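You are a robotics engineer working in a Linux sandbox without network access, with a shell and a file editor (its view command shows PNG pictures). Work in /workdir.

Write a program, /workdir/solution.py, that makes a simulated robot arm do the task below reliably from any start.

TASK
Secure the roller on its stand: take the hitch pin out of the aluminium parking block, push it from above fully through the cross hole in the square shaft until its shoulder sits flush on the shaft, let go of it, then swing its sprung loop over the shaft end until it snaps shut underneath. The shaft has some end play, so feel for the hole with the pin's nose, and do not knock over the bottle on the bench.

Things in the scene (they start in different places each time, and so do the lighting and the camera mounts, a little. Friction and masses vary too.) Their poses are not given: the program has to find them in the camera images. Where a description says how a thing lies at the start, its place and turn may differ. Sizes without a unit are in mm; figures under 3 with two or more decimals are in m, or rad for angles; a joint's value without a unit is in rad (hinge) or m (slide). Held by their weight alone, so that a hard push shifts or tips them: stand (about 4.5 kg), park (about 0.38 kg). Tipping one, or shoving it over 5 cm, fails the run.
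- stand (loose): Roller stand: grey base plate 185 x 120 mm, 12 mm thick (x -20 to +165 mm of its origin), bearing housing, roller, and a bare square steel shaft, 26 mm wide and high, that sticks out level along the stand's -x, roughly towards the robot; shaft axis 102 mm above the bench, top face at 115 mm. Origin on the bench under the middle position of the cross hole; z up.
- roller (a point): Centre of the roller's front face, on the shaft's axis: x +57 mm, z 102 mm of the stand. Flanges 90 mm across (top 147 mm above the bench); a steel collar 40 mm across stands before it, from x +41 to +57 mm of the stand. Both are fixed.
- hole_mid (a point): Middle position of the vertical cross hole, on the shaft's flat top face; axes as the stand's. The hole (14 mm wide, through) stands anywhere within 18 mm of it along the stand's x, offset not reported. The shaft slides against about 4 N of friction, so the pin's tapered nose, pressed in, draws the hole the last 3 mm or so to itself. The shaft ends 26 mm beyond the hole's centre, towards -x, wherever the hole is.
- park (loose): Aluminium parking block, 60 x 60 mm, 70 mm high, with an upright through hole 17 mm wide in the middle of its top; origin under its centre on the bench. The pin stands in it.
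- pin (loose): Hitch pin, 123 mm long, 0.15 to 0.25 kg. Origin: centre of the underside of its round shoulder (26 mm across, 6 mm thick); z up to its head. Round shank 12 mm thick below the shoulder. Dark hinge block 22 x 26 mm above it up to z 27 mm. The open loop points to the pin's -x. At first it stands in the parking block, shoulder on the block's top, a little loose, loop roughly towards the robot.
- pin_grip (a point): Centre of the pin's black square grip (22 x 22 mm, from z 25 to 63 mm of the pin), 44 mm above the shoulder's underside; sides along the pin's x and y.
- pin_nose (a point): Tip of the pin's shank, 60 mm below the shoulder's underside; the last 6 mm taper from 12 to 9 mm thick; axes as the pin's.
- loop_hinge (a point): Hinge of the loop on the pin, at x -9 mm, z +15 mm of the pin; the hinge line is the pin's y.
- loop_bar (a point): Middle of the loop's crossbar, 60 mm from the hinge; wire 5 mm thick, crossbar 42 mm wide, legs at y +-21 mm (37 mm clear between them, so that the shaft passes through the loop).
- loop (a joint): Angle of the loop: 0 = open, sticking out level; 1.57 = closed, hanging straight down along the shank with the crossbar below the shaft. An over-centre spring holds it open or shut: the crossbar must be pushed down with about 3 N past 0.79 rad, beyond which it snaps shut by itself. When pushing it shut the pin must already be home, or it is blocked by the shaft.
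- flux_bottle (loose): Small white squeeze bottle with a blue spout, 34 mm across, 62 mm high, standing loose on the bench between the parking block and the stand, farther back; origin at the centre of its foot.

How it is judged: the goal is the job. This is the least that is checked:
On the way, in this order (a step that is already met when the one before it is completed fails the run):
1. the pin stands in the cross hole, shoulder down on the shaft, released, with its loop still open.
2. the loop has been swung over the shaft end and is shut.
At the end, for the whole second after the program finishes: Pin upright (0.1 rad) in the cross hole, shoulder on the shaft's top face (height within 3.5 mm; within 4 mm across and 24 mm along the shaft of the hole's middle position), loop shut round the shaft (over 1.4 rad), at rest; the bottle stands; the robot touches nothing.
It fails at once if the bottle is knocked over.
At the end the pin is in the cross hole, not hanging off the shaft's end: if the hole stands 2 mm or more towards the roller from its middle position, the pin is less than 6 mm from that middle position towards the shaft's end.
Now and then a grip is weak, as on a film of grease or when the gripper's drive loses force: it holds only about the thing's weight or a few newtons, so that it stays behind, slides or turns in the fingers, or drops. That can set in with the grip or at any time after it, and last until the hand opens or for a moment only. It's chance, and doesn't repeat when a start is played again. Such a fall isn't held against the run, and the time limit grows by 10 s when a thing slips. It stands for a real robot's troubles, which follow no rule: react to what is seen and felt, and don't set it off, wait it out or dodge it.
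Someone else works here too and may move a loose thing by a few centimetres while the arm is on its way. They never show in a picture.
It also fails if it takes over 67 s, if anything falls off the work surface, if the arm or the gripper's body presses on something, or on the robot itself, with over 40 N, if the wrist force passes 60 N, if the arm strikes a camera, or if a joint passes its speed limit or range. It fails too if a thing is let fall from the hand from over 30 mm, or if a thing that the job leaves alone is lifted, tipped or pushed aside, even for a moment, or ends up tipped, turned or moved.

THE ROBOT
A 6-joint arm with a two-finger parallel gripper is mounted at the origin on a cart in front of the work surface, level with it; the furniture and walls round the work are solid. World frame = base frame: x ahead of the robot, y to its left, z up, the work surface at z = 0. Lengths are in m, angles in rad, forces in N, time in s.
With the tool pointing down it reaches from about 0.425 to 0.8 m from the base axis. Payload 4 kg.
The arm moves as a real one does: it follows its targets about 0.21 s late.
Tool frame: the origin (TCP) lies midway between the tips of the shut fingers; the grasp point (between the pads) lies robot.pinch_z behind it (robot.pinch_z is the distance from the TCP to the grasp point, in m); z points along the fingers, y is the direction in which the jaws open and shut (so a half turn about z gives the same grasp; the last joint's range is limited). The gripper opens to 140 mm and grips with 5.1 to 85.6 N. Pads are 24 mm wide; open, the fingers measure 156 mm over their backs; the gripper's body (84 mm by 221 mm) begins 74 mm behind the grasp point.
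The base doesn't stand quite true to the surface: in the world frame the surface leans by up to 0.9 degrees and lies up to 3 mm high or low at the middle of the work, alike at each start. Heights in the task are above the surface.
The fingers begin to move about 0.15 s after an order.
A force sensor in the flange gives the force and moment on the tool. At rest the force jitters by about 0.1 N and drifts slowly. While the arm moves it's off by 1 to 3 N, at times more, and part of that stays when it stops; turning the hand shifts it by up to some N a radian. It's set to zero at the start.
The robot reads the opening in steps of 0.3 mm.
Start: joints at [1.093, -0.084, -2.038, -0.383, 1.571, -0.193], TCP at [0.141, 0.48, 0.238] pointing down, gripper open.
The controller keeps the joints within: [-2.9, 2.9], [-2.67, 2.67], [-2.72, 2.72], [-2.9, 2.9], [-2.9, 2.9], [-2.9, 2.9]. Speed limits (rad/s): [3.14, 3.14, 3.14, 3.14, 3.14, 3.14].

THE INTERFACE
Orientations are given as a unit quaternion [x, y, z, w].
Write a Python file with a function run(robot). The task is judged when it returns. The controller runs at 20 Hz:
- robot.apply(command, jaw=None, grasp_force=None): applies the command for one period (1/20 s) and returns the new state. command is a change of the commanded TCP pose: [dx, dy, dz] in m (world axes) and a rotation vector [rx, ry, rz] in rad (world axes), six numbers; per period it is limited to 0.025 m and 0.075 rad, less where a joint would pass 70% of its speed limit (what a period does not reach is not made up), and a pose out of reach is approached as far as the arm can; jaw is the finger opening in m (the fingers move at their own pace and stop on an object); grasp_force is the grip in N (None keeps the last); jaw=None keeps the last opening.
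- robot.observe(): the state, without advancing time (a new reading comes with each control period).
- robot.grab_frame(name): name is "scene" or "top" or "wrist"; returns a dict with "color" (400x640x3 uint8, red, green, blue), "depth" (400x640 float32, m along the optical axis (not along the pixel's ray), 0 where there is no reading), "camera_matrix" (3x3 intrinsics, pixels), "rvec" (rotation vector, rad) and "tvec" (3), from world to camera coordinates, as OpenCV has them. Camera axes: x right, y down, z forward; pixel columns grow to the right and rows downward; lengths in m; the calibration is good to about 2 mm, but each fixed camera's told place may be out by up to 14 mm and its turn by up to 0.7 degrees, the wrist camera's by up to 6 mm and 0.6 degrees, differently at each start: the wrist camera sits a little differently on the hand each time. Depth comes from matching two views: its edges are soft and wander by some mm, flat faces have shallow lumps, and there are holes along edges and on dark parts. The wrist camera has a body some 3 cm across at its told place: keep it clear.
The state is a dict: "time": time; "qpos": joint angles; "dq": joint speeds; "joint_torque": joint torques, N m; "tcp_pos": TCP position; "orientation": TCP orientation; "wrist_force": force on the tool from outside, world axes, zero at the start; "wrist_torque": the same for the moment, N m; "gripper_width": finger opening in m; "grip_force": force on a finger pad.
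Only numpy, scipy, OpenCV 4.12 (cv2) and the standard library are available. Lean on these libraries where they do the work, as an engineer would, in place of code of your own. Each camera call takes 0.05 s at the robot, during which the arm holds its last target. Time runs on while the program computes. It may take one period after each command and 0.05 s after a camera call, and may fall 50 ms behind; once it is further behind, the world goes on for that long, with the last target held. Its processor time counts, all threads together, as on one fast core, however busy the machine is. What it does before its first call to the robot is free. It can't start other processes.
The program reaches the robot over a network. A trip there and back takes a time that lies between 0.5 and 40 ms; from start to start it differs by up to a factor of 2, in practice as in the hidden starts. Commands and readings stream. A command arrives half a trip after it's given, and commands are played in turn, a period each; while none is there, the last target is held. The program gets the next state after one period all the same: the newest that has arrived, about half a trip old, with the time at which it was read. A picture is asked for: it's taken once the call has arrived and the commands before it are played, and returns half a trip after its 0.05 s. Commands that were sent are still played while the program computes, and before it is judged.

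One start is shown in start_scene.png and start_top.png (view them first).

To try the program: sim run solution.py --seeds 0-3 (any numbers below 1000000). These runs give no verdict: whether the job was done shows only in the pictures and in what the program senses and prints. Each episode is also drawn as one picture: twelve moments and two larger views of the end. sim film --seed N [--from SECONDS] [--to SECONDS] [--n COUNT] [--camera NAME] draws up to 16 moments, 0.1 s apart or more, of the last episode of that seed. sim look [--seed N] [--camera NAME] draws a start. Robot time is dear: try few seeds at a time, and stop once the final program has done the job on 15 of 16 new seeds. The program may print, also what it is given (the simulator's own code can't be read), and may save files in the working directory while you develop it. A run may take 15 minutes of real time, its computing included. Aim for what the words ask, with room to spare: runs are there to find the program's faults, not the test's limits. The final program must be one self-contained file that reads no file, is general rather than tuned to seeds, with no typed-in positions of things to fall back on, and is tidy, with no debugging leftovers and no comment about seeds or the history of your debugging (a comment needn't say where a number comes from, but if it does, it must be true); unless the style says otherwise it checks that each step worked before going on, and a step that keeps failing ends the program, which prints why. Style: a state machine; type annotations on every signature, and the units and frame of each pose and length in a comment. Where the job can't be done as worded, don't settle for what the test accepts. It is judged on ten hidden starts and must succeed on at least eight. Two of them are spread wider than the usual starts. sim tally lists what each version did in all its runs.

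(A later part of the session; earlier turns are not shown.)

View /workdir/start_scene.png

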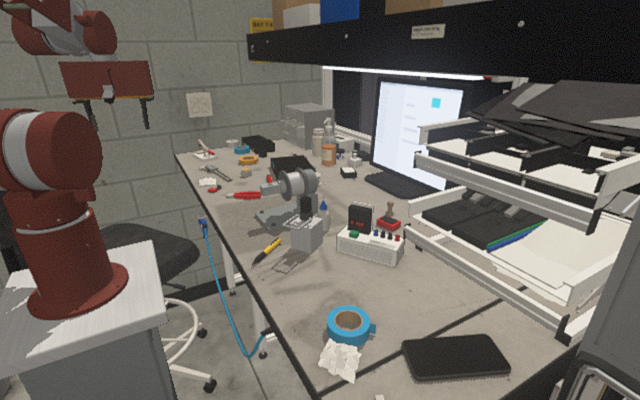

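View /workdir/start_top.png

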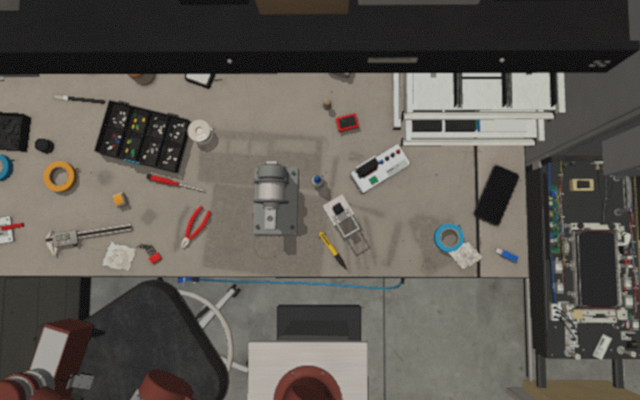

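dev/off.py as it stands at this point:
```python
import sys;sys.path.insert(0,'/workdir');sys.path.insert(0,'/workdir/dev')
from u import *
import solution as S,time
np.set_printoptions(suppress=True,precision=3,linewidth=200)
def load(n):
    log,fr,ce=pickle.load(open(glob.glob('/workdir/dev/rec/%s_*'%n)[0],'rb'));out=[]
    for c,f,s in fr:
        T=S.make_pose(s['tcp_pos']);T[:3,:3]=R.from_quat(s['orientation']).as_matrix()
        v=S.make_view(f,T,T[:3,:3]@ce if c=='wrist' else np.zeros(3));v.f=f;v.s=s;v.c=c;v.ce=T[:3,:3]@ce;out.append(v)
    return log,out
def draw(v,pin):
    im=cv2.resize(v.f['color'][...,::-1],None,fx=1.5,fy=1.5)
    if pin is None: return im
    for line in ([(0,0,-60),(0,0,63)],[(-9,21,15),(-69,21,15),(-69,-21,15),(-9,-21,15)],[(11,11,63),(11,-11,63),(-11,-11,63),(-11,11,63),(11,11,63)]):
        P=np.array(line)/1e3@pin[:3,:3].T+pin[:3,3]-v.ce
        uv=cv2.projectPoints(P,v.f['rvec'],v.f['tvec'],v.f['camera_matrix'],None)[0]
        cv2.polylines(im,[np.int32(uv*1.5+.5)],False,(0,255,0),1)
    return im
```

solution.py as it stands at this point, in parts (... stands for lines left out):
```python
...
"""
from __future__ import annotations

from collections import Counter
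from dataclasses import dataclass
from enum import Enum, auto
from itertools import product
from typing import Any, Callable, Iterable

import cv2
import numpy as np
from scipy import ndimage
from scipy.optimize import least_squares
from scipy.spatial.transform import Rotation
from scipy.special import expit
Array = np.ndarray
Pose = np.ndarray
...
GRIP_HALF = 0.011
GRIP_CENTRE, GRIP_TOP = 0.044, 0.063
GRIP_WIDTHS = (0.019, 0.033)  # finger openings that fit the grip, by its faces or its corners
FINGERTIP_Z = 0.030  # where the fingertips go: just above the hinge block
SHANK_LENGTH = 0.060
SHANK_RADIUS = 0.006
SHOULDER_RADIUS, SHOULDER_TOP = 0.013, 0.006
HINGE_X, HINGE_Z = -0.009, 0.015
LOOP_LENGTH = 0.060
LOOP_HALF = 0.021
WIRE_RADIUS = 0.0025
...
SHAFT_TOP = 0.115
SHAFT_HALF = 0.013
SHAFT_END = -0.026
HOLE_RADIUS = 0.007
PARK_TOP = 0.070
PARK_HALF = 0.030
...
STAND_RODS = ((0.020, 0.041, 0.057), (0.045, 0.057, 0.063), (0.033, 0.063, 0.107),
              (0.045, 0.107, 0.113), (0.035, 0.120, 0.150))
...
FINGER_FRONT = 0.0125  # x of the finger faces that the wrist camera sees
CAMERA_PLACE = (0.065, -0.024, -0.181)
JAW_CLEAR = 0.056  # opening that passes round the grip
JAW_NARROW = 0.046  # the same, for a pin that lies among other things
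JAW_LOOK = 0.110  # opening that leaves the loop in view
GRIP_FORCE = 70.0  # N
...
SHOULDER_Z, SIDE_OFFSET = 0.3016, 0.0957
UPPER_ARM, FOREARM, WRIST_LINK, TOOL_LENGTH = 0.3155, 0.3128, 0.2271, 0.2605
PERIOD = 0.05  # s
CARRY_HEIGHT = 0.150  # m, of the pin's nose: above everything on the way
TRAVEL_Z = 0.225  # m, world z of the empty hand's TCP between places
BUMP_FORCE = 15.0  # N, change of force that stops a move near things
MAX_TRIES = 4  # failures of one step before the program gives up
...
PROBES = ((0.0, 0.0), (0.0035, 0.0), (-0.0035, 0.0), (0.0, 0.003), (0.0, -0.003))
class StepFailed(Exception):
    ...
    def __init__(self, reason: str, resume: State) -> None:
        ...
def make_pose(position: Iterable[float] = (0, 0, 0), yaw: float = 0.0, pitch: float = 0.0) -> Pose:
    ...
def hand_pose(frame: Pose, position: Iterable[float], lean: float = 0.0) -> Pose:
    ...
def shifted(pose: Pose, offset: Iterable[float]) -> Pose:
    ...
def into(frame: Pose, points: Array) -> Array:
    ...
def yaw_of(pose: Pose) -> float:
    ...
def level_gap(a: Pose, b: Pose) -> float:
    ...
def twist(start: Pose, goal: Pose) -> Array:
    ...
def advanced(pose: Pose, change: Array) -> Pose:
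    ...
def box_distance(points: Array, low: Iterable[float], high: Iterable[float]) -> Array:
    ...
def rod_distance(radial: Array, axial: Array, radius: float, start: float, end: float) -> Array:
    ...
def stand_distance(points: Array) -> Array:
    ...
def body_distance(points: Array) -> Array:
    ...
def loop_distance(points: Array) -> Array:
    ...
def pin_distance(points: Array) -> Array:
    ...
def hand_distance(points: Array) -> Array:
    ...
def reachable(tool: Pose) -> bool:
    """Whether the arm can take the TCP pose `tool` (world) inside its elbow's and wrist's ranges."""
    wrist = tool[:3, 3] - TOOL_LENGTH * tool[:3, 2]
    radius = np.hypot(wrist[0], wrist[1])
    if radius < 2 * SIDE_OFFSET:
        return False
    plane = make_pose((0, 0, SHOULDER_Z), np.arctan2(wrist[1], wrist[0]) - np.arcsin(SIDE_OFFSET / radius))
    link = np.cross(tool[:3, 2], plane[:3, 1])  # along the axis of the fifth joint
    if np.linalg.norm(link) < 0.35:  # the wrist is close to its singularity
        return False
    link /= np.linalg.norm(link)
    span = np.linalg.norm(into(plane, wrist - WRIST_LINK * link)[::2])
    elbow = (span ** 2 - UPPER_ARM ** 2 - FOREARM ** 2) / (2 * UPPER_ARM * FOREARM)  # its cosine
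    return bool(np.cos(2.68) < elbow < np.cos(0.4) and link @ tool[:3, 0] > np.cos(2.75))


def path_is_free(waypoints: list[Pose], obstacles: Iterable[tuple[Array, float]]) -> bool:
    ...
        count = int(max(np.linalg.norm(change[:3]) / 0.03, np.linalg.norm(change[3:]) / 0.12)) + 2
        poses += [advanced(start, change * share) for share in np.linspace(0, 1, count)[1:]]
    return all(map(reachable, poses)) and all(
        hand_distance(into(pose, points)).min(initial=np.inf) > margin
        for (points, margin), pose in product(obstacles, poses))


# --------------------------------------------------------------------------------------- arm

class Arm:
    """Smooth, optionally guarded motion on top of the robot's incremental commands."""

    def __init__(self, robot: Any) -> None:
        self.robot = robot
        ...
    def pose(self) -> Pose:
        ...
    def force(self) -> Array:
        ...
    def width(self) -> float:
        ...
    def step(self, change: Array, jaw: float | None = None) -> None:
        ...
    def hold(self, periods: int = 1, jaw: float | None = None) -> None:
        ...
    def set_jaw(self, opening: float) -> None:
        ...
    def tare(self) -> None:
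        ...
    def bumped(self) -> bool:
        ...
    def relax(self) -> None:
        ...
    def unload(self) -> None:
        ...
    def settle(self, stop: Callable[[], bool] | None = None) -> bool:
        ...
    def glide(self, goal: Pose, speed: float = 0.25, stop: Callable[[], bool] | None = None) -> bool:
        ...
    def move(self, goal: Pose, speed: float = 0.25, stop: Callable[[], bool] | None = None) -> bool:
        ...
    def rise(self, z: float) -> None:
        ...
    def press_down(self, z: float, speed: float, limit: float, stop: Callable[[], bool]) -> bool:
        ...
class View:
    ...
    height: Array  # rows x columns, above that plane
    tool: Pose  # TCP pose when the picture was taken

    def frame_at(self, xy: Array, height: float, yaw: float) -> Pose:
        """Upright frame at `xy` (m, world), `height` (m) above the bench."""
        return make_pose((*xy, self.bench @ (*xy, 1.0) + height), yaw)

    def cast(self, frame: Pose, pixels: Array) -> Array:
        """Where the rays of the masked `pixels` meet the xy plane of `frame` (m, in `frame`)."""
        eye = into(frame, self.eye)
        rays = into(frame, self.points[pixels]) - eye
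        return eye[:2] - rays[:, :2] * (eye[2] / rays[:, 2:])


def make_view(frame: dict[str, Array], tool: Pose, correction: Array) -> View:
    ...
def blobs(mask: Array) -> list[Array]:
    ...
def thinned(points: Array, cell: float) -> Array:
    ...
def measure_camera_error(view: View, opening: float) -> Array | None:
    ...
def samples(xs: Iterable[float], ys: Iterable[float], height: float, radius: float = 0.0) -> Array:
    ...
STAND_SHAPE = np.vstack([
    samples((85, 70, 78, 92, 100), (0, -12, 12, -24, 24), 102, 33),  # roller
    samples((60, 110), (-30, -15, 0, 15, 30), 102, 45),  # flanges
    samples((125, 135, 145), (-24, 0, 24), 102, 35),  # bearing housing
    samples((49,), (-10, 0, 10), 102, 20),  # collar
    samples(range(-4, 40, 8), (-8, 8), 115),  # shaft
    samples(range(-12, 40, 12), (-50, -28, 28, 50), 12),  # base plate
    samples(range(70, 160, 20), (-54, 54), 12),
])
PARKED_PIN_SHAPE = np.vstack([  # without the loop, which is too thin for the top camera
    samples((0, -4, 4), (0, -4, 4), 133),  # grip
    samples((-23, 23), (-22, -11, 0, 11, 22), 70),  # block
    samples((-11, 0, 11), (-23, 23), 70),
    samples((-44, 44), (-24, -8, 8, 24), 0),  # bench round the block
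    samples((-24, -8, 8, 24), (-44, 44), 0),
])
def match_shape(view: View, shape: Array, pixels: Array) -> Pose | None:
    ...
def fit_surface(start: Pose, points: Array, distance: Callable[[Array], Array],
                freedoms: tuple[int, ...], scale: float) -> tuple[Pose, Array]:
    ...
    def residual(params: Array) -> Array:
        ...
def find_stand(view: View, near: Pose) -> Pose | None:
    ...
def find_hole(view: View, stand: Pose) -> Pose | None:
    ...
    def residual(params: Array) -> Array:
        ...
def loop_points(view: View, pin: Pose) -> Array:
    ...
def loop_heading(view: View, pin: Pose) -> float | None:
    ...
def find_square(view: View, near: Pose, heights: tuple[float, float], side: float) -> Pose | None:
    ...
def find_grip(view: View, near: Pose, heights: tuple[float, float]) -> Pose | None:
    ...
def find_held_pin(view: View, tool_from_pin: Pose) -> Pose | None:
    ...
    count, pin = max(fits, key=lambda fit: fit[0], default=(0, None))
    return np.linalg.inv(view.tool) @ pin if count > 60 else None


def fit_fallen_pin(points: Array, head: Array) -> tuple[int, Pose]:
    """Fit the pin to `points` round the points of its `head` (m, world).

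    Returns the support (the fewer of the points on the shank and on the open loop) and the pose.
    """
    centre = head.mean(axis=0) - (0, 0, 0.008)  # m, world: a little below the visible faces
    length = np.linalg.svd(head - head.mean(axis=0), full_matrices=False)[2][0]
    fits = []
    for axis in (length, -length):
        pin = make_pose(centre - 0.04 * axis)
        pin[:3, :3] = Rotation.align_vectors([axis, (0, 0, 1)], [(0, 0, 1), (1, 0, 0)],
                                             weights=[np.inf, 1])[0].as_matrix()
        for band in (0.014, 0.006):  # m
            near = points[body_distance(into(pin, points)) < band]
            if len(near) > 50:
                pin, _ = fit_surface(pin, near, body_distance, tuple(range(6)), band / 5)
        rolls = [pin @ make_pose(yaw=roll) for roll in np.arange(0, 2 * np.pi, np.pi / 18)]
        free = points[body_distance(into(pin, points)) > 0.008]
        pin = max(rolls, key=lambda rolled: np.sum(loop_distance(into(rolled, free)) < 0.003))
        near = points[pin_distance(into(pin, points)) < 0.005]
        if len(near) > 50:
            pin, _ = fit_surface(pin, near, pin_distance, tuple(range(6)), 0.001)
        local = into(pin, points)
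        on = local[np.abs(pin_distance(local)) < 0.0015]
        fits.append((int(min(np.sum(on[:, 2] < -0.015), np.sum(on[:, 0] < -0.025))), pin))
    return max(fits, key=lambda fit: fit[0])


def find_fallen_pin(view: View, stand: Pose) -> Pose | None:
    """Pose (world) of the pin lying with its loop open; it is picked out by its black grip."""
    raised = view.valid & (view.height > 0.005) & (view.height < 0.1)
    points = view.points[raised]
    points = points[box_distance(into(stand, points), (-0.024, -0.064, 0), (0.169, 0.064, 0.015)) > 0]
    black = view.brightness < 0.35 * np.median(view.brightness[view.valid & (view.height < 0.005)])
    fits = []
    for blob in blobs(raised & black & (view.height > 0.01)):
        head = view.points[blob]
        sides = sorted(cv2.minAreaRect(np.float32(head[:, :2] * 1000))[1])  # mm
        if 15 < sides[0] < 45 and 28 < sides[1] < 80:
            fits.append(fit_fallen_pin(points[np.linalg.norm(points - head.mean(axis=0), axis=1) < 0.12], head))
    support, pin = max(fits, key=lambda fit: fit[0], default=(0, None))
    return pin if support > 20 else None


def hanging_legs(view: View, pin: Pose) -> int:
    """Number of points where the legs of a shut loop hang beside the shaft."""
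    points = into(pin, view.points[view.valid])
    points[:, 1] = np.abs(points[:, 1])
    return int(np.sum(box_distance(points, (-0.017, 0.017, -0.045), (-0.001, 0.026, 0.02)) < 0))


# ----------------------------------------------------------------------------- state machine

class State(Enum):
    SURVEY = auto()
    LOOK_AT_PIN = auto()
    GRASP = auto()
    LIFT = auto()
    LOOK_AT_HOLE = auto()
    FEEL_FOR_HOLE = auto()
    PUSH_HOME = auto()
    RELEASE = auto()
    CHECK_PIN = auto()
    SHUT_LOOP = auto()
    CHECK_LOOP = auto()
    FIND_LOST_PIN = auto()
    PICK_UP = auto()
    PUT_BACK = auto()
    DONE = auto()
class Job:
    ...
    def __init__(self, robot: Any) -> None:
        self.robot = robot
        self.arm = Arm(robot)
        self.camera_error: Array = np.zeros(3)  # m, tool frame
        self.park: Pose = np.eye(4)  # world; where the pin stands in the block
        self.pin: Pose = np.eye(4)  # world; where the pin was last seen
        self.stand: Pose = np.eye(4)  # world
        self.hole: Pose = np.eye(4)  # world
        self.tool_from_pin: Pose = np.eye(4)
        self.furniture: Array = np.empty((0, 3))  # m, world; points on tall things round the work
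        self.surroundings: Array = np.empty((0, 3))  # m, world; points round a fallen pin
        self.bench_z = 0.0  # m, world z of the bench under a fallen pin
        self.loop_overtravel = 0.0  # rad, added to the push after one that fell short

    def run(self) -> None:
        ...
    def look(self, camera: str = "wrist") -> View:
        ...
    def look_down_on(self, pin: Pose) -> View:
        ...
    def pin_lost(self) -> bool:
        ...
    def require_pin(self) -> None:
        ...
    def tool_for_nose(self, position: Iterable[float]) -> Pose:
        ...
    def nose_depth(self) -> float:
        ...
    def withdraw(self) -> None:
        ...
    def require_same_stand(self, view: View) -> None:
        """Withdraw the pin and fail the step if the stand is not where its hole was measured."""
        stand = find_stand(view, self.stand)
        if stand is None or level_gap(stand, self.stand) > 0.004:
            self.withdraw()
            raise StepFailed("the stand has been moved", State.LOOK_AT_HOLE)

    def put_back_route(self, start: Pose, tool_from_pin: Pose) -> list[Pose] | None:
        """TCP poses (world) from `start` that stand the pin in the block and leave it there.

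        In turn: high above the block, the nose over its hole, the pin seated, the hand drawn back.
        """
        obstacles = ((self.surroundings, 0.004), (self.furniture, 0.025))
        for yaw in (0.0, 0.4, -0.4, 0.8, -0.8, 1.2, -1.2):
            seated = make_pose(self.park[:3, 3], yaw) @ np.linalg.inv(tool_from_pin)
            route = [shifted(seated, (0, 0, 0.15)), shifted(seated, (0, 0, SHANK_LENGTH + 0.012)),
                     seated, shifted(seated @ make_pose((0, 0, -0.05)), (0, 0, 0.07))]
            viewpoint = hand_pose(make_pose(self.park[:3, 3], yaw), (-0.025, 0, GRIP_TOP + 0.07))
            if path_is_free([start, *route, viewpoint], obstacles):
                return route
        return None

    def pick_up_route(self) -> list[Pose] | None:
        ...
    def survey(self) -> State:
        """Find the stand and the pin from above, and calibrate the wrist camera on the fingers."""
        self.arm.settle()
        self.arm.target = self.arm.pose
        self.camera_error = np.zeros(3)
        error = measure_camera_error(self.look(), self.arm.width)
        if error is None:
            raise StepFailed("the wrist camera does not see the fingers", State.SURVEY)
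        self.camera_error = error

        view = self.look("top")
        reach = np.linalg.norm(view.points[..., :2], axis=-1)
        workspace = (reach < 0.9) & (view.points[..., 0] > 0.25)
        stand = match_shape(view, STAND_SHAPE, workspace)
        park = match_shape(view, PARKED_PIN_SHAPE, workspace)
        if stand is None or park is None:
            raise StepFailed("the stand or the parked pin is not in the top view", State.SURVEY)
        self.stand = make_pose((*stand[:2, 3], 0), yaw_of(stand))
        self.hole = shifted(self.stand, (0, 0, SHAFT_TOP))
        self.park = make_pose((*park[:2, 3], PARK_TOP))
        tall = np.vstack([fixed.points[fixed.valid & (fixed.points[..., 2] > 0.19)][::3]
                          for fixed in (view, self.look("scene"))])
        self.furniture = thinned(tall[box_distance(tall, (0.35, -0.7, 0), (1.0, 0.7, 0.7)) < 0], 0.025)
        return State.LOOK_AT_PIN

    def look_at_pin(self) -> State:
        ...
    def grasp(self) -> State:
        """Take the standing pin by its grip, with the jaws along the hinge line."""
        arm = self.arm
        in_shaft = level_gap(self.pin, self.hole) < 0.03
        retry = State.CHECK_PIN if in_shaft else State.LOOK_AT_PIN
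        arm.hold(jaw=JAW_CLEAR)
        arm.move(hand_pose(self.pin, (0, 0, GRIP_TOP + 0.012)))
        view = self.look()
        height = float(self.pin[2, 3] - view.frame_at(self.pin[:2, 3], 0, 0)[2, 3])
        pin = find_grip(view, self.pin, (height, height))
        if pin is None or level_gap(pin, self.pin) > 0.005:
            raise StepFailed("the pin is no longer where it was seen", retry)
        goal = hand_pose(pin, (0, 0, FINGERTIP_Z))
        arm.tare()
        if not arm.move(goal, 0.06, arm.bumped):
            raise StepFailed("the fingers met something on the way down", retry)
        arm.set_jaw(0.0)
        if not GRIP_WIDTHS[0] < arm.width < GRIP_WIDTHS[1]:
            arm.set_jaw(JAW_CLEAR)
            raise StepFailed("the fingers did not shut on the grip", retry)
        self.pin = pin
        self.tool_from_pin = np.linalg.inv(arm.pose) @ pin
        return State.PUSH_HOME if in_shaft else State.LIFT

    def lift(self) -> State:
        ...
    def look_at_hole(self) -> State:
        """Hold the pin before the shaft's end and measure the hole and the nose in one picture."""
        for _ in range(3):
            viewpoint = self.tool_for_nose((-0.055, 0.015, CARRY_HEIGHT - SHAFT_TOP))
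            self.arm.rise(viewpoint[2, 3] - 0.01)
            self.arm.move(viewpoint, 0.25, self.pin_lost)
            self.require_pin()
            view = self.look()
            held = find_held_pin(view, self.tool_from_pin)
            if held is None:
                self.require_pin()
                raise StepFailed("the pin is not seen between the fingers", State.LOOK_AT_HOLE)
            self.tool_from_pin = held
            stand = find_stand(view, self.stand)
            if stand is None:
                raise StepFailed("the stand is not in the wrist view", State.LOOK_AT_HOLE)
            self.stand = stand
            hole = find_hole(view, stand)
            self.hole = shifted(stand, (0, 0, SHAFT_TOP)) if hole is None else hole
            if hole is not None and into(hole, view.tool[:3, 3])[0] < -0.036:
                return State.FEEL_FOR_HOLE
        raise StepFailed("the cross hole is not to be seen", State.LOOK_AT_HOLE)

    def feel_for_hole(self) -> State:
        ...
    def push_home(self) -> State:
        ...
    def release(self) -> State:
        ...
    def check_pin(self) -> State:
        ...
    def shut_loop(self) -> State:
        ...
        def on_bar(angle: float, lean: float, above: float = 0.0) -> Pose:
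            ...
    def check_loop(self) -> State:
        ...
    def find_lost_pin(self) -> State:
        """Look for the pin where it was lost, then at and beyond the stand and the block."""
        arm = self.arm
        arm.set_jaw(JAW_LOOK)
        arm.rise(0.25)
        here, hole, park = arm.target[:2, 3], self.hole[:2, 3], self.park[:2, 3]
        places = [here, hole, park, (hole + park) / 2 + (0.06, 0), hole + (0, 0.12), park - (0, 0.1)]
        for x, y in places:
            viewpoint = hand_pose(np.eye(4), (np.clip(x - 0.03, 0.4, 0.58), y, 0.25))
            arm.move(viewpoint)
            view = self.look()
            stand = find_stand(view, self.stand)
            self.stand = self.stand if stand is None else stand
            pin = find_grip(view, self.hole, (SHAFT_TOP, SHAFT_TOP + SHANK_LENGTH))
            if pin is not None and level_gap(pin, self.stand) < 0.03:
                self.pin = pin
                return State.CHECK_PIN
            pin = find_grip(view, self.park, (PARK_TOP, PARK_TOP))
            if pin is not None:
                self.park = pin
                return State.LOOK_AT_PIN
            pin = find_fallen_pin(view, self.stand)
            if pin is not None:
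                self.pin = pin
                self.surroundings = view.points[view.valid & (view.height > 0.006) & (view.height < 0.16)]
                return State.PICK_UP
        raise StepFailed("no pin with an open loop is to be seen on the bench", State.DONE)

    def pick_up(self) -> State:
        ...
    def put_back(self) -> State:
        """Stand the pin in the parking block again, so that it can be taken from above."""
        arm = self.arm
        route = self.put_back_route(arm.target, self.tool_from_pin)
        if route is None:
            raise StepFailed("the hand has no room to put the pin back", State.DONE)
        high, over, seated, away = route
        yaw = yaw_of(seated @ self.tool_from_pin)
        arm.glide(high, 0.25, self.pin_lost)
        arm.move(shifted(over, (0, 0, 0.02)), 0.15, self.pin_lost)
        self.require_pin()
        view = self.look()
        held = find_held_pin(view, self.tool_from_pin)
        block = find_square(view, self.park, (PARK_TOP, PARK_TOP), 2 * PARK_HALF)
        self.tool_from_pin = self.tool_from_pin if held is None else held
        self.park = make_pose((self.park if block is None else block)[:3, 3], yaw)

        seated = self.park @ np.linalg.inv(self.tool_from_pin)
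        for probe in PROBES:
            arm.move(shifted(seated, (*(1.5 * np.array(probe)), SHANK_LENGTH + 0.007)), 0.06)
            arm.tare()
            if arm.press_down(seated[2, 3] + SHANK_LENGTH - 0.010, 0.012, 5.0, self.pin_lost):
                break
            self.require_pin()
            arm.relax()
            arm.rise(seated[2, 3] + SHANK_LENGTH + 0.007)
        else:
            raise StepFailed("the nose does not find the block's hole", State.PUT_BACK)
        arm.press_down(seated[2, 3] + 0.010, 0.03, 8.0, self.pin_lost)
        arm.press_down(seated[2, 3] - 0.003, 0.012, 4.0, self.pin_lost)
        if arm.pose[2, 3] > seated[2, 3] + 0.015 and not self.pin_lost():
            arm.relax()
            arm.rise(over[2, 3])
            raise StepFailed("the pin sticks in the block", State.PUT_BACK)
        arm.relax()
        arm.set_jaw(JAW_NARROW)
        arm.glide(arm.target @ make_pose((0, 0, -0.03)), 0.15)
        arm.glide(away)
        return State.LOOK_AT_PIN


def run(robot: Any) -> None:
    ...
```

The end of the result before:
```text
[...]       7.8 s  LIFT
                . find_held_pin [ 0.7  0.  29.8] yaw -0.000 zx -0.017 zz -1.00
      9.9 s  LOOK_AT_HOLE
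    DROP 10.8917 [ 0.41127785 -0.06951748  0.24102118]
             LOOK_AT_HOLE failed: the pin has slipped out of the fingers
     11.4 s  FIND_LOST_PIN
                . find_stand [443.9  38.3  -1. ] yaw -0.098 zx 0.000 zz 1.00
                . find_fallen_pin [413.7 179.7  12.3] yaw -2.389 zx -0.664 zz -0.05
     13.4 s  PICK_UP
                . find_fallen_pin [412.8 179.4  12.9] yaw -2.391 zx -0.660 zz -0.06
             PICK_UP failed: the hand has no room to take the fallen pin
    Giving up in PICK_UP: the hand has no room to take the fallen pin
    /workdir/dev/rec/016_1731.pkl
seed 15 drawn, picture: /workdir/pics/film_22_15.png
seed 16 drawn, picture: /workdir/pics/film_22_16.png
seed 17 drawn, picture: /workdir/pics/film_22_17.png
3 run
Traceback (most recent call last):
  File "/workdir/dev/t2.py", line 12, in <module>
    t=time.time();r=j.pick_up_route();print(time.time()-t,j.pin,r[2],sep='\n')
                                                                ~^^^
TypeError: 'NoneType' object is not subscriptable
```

```bash
cd /workdir; cat > dev/t3.py <<'E'
from off import *
import re
ims=[]
for n,st in(('017',(.5387,.112,-.322)),('018',(.456,.168,-.107)),('016',(.444,.038,-.098))):
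    log,V=load(n);st=S.make_pose((*st[:2],-.002),st[2])
    W=[v for v in V if v.c=='wrist' and v.s['time']>11]
    a,b=W[0],W[-1]
    ims.append(np.hstack([draw(v,S.find_fallen_pin(v,st))[:450] for v in(a,b)]))
cv2.imwrite('/workdir/dev/a.png',np.vstack(ims))
E
python3 dev/t3.py
cat > dev/t4.py <<'E'
from off import *
for n,st,pk in(('010',(.482,.1055,.197),(.4826,-.0564)),('017',(.5387,.112,-.322),(.529,-.052)),('016',(.444,.038,-.098),(.447,-.258))):
    log,V=load(n);v=V[-1]
    class Rb:
        def observe(s): return v.s
    j=S.Job(Rb());j.stand=S.make_pose((*st[:2],-.002),st[2]);j.park=S.make_pose((*pk,.068))
    j.pin=S.find_fallen_pin(v,j.stand);j.bench_z=v.frame_at(j.pin[:2,3],0,0)[2,3]
    p=S.thinned(v.points[v.valid&(v.height>.006)&(v.height<.16)],.007);j.surroundings=p[S.pin_distance(S.into(j.pin,p))>.012]
    print(n,j.pin[:3,2:].T)
    def pf(w,obs):
        poses=[]
        for a,b in zip(w,w[1:]):
            c=S.twist(a,b);poses.append([S.advanced(a,c*k) for k in np.linspace(0,1,10)[1:]])
        print('  ',len(w),w[2][:3,2],w[2][2,0].round(1),[int(sum(S.reachable(q) for q in g)) for g in poses],[round(float(min(S.hand_distance(S.into(q,obs[0][0])).min() for q in g))*1e3,1) for g in poses])
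        return orig(w,obs)
    orig=getattr(S,'_o',None) or S.path_is_free;S._o=orig;S.path_is_free=pf
    print(j.pick_up_route() is not None)
E
python3 dev/t4.py
```

View /workdir/dev/a.png

```text
010 [[ 0.707  0.706 -0.034]
 [ 0.469  0.19   0.011]]
   5 [-0.51  -0.509 -0.693] -0.7 [8, 8, 9, 9] [61.3, 21.6, 2.4, 4.9]
   5 [-0.51  -0.509 -0.693] 0.7 [8, 0, 0, 0] [58.5, 21.6, 2.4, 4.9]
   5 [-0.597 -0.596 -0.536] -0.8 [7, 0, 0, 0] [61.3, 16.8, -7.5, 10.8]
   5 [-0.597 -0.596 -0.536] 0.8 [7, 0, 0, 0] [59.3, 16.8, 1.9, 10.8]
   5 [-0.403 -0.402 -0.823] -0.6 [9, 9, 9, 9] [61.1, 14.3, -6.8, -2.2]
   5 [-0.403 -0.402 -0.823] 0.6 [8, 0, 0, 0] [57.7, 14.3, -6.8, -2.2]
   5 [-0.661 -0.66  -0.358] -0.9 [5, 0, 0, 0] [61.1, -15.5, -26.8, -18.0]
   5 [-0.661 -0.66  -0.358] 0.9 [6, 0, 0, 0] [58.0, 3.9, -4.1, 17.8]
   5 [-0.279 -0.278 -0.919] -0.4 [9, 9, 9, 9] [60.2, 2.2, -17.0, -9.5]
   5 [-0.279 -0.278 -0.919] 0.4 [9, 9, 9, 9] [57.1, 2.2, -17.0, -9.5]
False
017 [[-0.796 -0.604 -0.022]
 [ 0.419  0.158  0.008]]
   5 [ 0.568  0.431 -0.702] -0.7 [4, 2, 9, 3] [21.5, -35.6, -32.9, -32.2]
   5 [ 0.568  0.431 -0.702] 0.7 [2, 2, 9, 3] [22.4, -35.6, -32.9, -32.2]
   5 [ 0.667  0.506 -0.546] -0.8 [4, 0, 7, 5] [20.3, -27.4, -26.5, -36.1]
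   5 [ 0.667  0.506 -0.546] 0.8 [1, 0, 7, 5] [20.7, -27.4, -26.5, -36.1]
   5 [ 0.445  0.338 -0.829] -0.6 [5, 0, 8, 1] [23.1, -28.4, -40.2, -33.6]
   5 [ 0.445  0.338 -0.829] 0.6 [2, 0, 8, 1] [24.2, -28.4, -40.2, -33.6]
   5 [ 0.74   0.562 -0.369] -0.9 [4, 0, 1, 8] [19.4, -30.2, -27.9, -35.4]
   5 [ 0.74   0.562 -0.369] 0.9 [1, 0, 1, 8] [19.1, -30.2, -27.9, -35.4]
   5 [ 0.305  0.232 -0.924] -0.4 [6, 0, 1, 0] [24.9, -37.2, -38.8, -36.2]
   5 [ 0.305  0.232 -0.924] 0.4 [4, 0, 1, 0] [26.0, -37.2, -38.8, -36.2]
False
016 [[-0.66   0.749 -0.056]
 [ 0.413  0.179  0.013]]
   5 [ 0.486 -0.552 -0.677] -0.7 [9, 9, 9, 9] [18.2, -40.3, -38.2, -21.3]
   5 [ 0.486 -0.552 -0.677] 0.7 [9, 9, 9, 9] [20.3, -40.3, -38.2, -21.3]
   5 [ 0.565 -0.642 -0.517] -0.9 [9, 9, 9, 9] [15.4, -37.1, -33.2, -27.9]
   5 [ 0.565 -0.642 -0.517] 0.9 [9, 9, 9, 9] [18.8, -37.1, -33.2, -27.9]
   5 [ 0.388 -0.44  -0.81 ] -0.6 [9, 9, 9, 9] [20.7, -19.9, -35.7, -27.0]
   5 [ 0.388 -0.44  -0.81 ] 0.6 [9, 9, 9, 9] [21.9, -19.9, -35.7, -27.0]
   5 [ 0.622 -0.707 -0.337] -0.9 [9, 9, 9, 9] [13.1, -32.4, -23.5, -32.3]
   5 [ 0.622 -0.707 -0.337] 0.9 [9, 9, 9, 9] [17.5, -32.4, -23.5, -32.3]
   5 [ 0.274 -0.311 -0.91 ] -0.4 [9, 9, 9, 9] [22.5, -30.0, -35.1, -36.6]
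   5 [ 0.274 -0.311 -0.91 ] 0.4 [9, 9, 9, 9] [23.7, -30.0, -35.1, -36.6]
False
```

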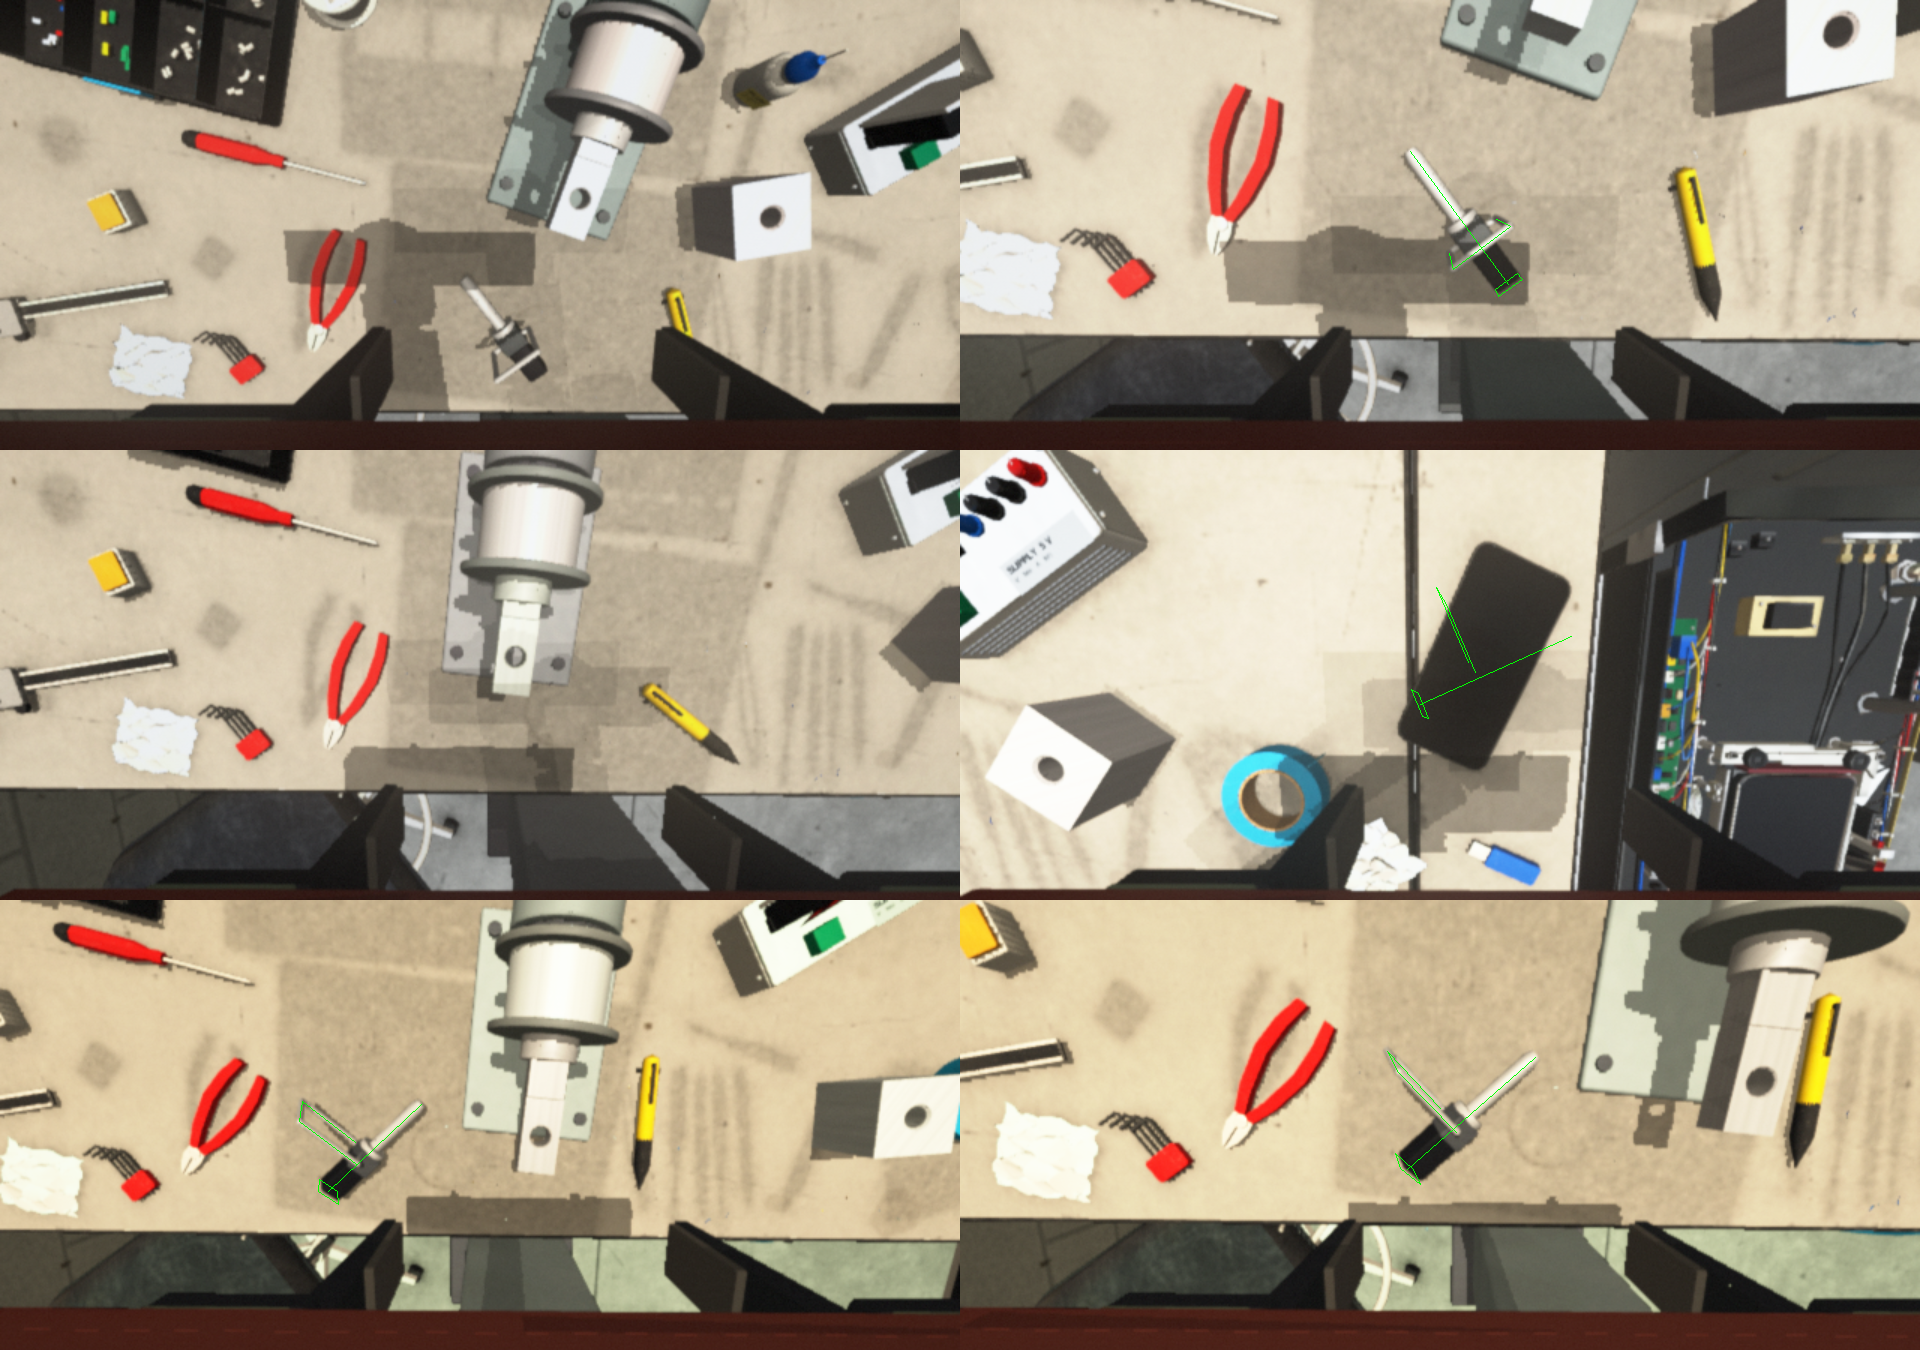

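```bash
cd /workdir; python3 - <<'E'
s=open('solution.py').read()
def rep(a,b):
    global s
    assert s.count(a)==1,(s.count(a),a)
    s=s.replace(a,b)
def between(a,b,new):
    global s
    i=s.index(a);j=s.index(b,i);s=s[:i]+new+s[j:]
rep("Callable, Iterable","Callable, Iterable, Iterator")
between("    span = np.linalg.norm(into(plane","# --------------------------------------------------------------------------------------- arm",'''    out, up = into(plane, wrist - WRIST_LINK * link)[::2]  # m, the fourth joint from the shoulder
    elbow = (out ** 2 + up ** 2 - UPPER_ARM ** 2 - FOREARM ** 2) / (2 * UPPER_ARM * FOREARM)  # cosine
    clear_of_base = out > 0.11 - 0.5 * min(up, 0) and up > -0.17
    return bool(clear_of_base and np.cos(2.68) < elbow < np.cos(0.4) and link @ tool[:3, 0] > np.cos(2.75))


''')
rep("# ----------------------------------------------------------------------------- state machine",'''# ------------------------------------------------------------- planning round a fallen pin

@dataclass
class Planner:
    """Finds ways to stand a fallen pin in the block again. All poses are in the world frame.

    The hand takes the lying pin at a slant, from the side of its head, and so holds it upright
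    at the opposite slant. A route is a list of TCP poses joined by straight moves.
    """

    clutter: Array  # m, points on the things on the bench, without the pin
    furniture: Array  # m, points on tall things, less well known
    bench_z: float  # m, under the pin
    park: Pose  # where the pin stands in the block

    def is_free(self, route: list[Pose], tool_from_pin: Pose | None = None) -> bool:
        """Whether the hand, and the pin if it holds one, can follow `route`."""
        poses = []
        for start, goal in zip(route, route[1:]):
            change = twist(start, goal)
            count = int(max(np.linalg.norm(change[:3]) / 0.025, np.linalg.norm(change[3:]) / 0.15)) + 2
            poses += [advanced(start, change * share) for share in np.linspace(0, 1, count)[1:]]
        if not all(map(reachable, poses)):
            return False
        for pose, (points, margin) in product(poses[::-1], ((self.clutter, 0.002), (self.furniture, 0.02))):
            local = into(pose, points)
            local = local[(np.abs(local[:, :2]).max(axis=1) < 0.14) & (local[:, 2] < 0.13)]
            distances = [hand_distance(local)]
            if tool_from_pin is not None:
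                distances.append(pin_distance(into(tool_from_pin, local)))
            if np.min(distances, initial=np.inf) < margin:
                return False
        return True

    def approaches(self, start: Pose, pin: Pose, leans: Iterable[float]) -> Iterator[list[Pose]]:
        """Free routes from `start` to the grip, the tool at one of `leans` (rad) to the pin's axis."""
        # At the grip: z along the pin, y level, x into the bench.
        grip = pin @ make_pose((0, 0, GRIP_CENTRE + 0.002), np.arctan2(-pin[2, 1], -pin[2, 0]))
        tips = np.array([(x, 0, 0, 1) for x in (-FINGER_FRONT, FINGER_FRONT)]).T  # m, tool frame
        for lean, flip in product(leans, (0.0, np.pi)):
            grasp = hand_pose(grip, (0, 0, 0), lean) @ make_pose((0, 0, 0.006), flip)
            grasp = shifted(grasp, (0, 0, max(self.bench_z + 0.003 - (grasp @ tips)[2].min(), 0)))
            before = grasp @ make_pose((0, 0, -0.04))
            routes = ([shifted(before, (0, 0, rise)), before, grasp] for rise in (0.06, 0.13))
            route = next((route for route in routes if self.is_free([start, *route])), None)
            if route is not None:
                yield route

    def put_back(self, grasp: Pose, tool_from_pin: Pose) -> list[Pose] | None:
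        """Route from `grasp`: lifted, high above the block, the nose just over its hole, drawn back."""
        for yaw in (0.0, 0.5, -0.5, 1.0, -1.0, 1.4, -1.4):
            pin = make_pose(self.park[:3, 3], yaw)
            seated = pin @ np.linalg.inv(tool_from_pin)
            over, high = (shifted(seated, (0, 0, SHANK_LENGTH + gap)) for gap in (0.025, 0.08))
            away = shifted(seated @ make_pose((0, 0, -0.04)), (0, 0, 0.06))
            if not self.is_free([high, seated, away, hand_pose(pin, (-0.025, 0, GRIP_TOP + 0.07))]):
                continue
            for rise in (0.12, 0.2):
                route = [shifted(grasp, (0, 0, rise)), high, over]
                if self.is_free([grasp, *route], tool_from_pin):
                    return [*route, away]
        return None

    def pick_up(self, start: Pose, pin: Pose) -> tuple[list[Pose], list[Pose]] | None:
        """Routes from `start` to the lying `pin`, and on from there to the block."""
        for approach in self.approaches(start, pin, (0.8, 1.0, 0.6)):
            onward = self.put_back(approach[-1], np.linalg.inv(approach[-1]) @ pin)
            if onward is not None:
                return approach, onward
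        return None

    def turn(self, start: Pose, pin: Pose) -> tuple[list[Pose], list[Pose]] | None:
        """Routes from `start` to the lying `pin`, and on to where it lies well for pick_up."""
        heading = np.arctan2(pin[1, 2], pin[0, 2])  # rad, from the nose to the head
        bearing = np.arctan2(pin[1, 3], pin[0, 3])  # rad, from the base to the pin
        for approach in self.approaches(start, pin, (np.pi / 2, 1.3, 1.0)):
            grasp = approach[-1]
            tool_from_pin = np.linalg.inv(grasp) @ pin
            for dx, dy, side in product((0.03, 0.08), (0, 0.06, -0.06, 0.12, -0.12), (1.2, -1.2, 0.6, -0.6)):
                turned = make_pose(yaw=bearing + side - heading) @ pin
                turned[:3, 3] = pin[:3, 3] + (dx, dy, 0)
                laid = turned @ np.linalg.inv(tool_from_pin)
                onward = [shifted(grasp, (0, 0, 0.1)), shifted(laid, (0, 0, 0.1)), laid]
                if (self.is_free([grasp, *onward], tool_from_pin)
                        and self.pick_up(view_of_fallen(turned), turned) is not None):
                    return approach, onward
        return None


def view_of_fallen(pin: Pose) -> Pose:
    """TCP pose (world) from which the wrist camera looks closely at the lying `pin` (world)."""
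    return hand_pose(make_pose((*pin[:2, 3], 0)), (-0.03, 0, 0.18))


# ----------------------------------------------------------------------------- state machine''')
between("    def put_back_route","    # States.",'''    def take_fallen(self, approach: list[Pose]) -> None:
        """Follow a planned `approach` (TCP poses, world) and shut the fingers on the lying pin."""
        arm = self.arm
        high, before, grasp = approach
        arm.hold(jaw=JAW_NARROW)
        arm.glide(high)
        arm.move(before, 0.2)
        arm.tare()
        if arm.move(grasp, 0.06, arm.bumped):
            arm.set_jaw(0.0)
        if not GRIP_WIDTHS[0] < arm.width < GRIP_WIDTHS[1]:
            arm.set_jaw(JAW_NARROW)
            arm.glide(before)
            raise StepFailed("the fingers did not shut on the grip", State.FIND_LOST_PIN)
        self.tool_from_pin = np.linalg.inv(grasp) @ self.pin

''')
rep('''        self.surroundings: Array = np.empty((0, 3))  # m, world; points round a fallen pin
        self.bench_z = 0.0  # m, world z of the bench under a fallen pin
''','''        self.clutter: Array = np.empty((0, 3))  # m, world; points on the things round a fallen pin
        self.approach: list[Pose] = []  # TCP poses, world; the planned way to a fallen pin
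        self.onward: list[Pose] = []  # the same, on from there with the pin
''')
rep("    PICK_UP = auto()\n","    LOOK_AT_FALLEN_PIN = auto()\n    TURN_FALLEN_PIN = auto()\n    PICK_UP = auto()\n")
rep('''    def cast(self''','''    def solid(self, low: float, high: float) -> Array:
        """Points (m, world) between two heights (m), without those that blur across an edge."""
        step = cv2.morphologyEx(self.height, cv2.MORPH_GRADIENT, np.ones((3, 3), np.uint8))
        return self.points[self.valid & (step < 0.02) & (self.height > low) & (self.height < high)]

    def cast(self''')
between("        tall = np.vstack","        self.furniture = thinned",'''        tall = np.vstack([fixed.solid(0.19, 0.7)[::2] for fixed in (view, self.look("scene"))])
''')
between("        on = local[","    return max(fits",'''        distance = pin_distance(local)
        shank, loop = np.abs(local[:, 2] + 0.04) < 0.025, local[:, 0] < -0.025
        on, beside = np.abs(distance) < 0.0015, np.abs(distance - 0.008) < 0.003
        fits.append((int(min(np.sum(on & part) - np.sum(beside & part) / 2 for part in (shank, loop))), pin))
''')
rep("Returns the support (the fewer of the points on the shank and on the open loop) and the pose.","Returns the support (points on the shank or on the open loop, whichever has fewer, less those\n    just beside it) and the pose (world).")
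rep("blobs(raised & black & (view.height > 0.01))","blobs(raised & black & (view.height > 0.013))")
rep("28 < sides[1] < 80","24 < sides[1] < 80")
between("        here, hole, park =","            view = self.look()",'''        here, hole, park = arm.target[:2, 3], self.hole[:2, 3], self.park[:2, 3]
        self.clutter = np.empty((0, 3))
        for x, y in (here, hole + (-0.05, 0.08), park, (hole + park) / 2 + (0.08, 0)):
            arm.move(hand_pose(np.eye(4), (np.clip(x - 0.03, 0.36, 0.58), y, 0.25)))
''')
between("            if pin is not None:\n                self.pin = pin\n                self.surroundings","        view = self.look()\n        held = find_held_pin(view, self.tool_from_pin)\n        block",'''            self.clutter = np.vstack([self.clutter, thinned(view.solid(0.006, 0.16), 0.008)])
            if pin is not None:
                self.pin = pin
                return State.LOOK_AT_FALLEN_PIN
        raise StepFailed("no pin with an open loop is to be seen on the bench", State.DONE)

    def look_at_fallen_pin(self) -> State:
        """Measure the fallen pin from close above and plan how to take it."""
        self.arm.hold(jaw=JAW_LOOK)
        self.arm.move(view_of_fallen(self.pin))
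        view = self.look()
        pin = find_fallen_pin(view, self.stand)
        if pin is None:
            raise StepFailed("the fallen pin is no longer to be seen", State.FIND_LOST_PIN)
        points = thinned(np.vstack([view.solid(0.006, 0.16), self.clutter]), 0.008)
        self.clutter = points[np.minimum(*(pin_distance(into(at, points)) for at in (pin, self.pin))) > 0.01]
        self.pin = pin
        planner = Planner(self.clutter, self.furniture, view.frame_at(pin[:2, 3], 0, 0)[2, 3], self.park)
        for plan, state in ((planner.pick_up, State.PICK_UP), (planner.turn, State.TURN_FALLEN_PIN)):
            routes = plan(self.arm.target, pin)
            if routes is not None:
                self.approach, self.onward = routes
                return state
        raise StepFailed("the hand has no room to take the fallen pin", State.DONE)

    def turn_fallen_pin(self) -> State:
        """Lay the fallen pin down again where the hand can come at it at a slant."""
        arm = self.arm
        self.take_fallen(self.approach)
        lifted, above, laid = self.onward
        for goal in (lifted, above):
            arm.glide(goal, 0.2, self.pin_lost)
            self.require_pin()
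        arm.move(shifted(laid, (0, 0, 0.008)), 0.15, self.pin_lost)
        arm.tare()
        arm.press_down(laid[2, 3], 0.015, 5.0, self.pin_lost)
        arm.relax()
        arm.set_jaw(JAW_NARROW)
        self.pin = arm.pose @ self.tool_from_pin
        arm.glide(above)
        return State.LOOK_AT_FALLEN_PIN

    def pick_up(self) -> State:
        """Take the fallen pin at a slant and bring it, upright, over the parking block."""
        self.take_fallen(self.approach)
        lifted, high, over, _ = self.onward
        for goal in (lifted, high):
            self.arm.glide(goal, 0.2, self.pin_lost)
            self.require_pin()
        self.arm.move(over, 0.15, self.pin_lost)
        self.require_pin()
        return State.PUT_BACK

    def put_back(self) -> State:
        """Stand the pin in the parking block again, so that it can be taken from above."""
        arm = self.arm
        over, away = self.onward[2:]
        yaw = yaw_of(over @ self.tool_from_pin)
''')
rep('''        else:
            raise StepFailed("the nose does not find the block's hole", State.PUT_BACK)''','''        else:
            arm.move(over)
            raise StepFailed("the nose does not find the block's hole", State.PUT_BACK)''')
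rep("            arm.rise(over[2, 3])\n","            arm.move(shifted(arm.target, (0, 0, over[2, 3] - arm.target[2, 3])), 0.06)\n")
open('solution.py','w').write(s)
E
cat > dev/t4.py <<'E'
from off import *
for n,st,pk in(('010',(.482,.1055,.197),(.4826,-.0564)),('017',(.5387,.112,-.322),(.529,-.052)),('016',(.444,.038,-.098),(.447,-.258)),('018',(.456,.168,-.107),(.478,-.228))):
    log,V=load(n);v=V[-1];stand=S.make_pose((*st[:2],-.002),st[2]);park=S.make_pose((*pk,.068))
    W=[w for w in V if w.c=='wrist' and w.s['time']>11 and w.s['gripper_width']>.1]
    print(n,[S.find_fallen_pin(w,stand) is not None for w in W])
    pin=S.find_fallen_pin(v,stand)
    if pin is None: continue
    p=S.thinned(np.vstack([w.solid(.006,.16) for w in W[-2:]]),.008);p=p[S.pin_distance(S.into(pin,p))>.01]
    tall=np.vstack([w.solid(.19,.7)[::2] for w in V[:3] if w.c!='wrist']);fu=S.thinned(tall[S.box_distance(tall,(.35,-.7,0),(1,.7,.7))<0],.025)
    P=S.Planner(p,fu,v.frame_at(pin[:2,3],0,0)[2,3],park);print(len(p),len(fu))
    for f in(P.pick_up,P.turn):
        t=time.time();r=f(S.view_of_fallen(pin),pin);print('  ',f.__name__,round(time.time()-t,2),None if r is None else (r[0][-1][:3,2:].T,r[1][2][:3,2:].T))
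E
python3 dev/t4.py
```

```text
010 [True, True, True, True, True]
2570 849
   pick_up 0.05 (array([[-0.515, -0.507, -0.692],
       [ 0.499,  0.22 ,  0.006]]), array([[ 0.311,  0.646, -0.697],
       [ 0.484, -0.053,  0.195]]))
   turn 0.04 None
017 [True, True, False, True]
2673 1248
   pick_up 0.02 None
   turn 0.33 (array([[ 0.018,  0.013, -1.   ],
       [ 0.382,  0.131,  0.001]]), array([[-0.   , -0.022, -1.   ],
       [ 0.449,  0.204,  0.001]]))
016 [True, True]
1968 1425
   pick_up 0.17 (array([[ 0.486, -0.552, -0.677],
       [ 0.385,  0.21 ,  0.008]]), array([[-0.02 , -0.717, -0.697],
       [ 0.447, -0.261,  0.195]]))
   turn 0.05 (array([[ 0.037, -0.042, -0.998],
       [ 0.383,  0.214,  0.004]]), array([[ 0.002, -0.056, -0.998],
       [ 0.441,  0.225,  0.004]]))
018 [False, False, False, False, False, False, False]
```

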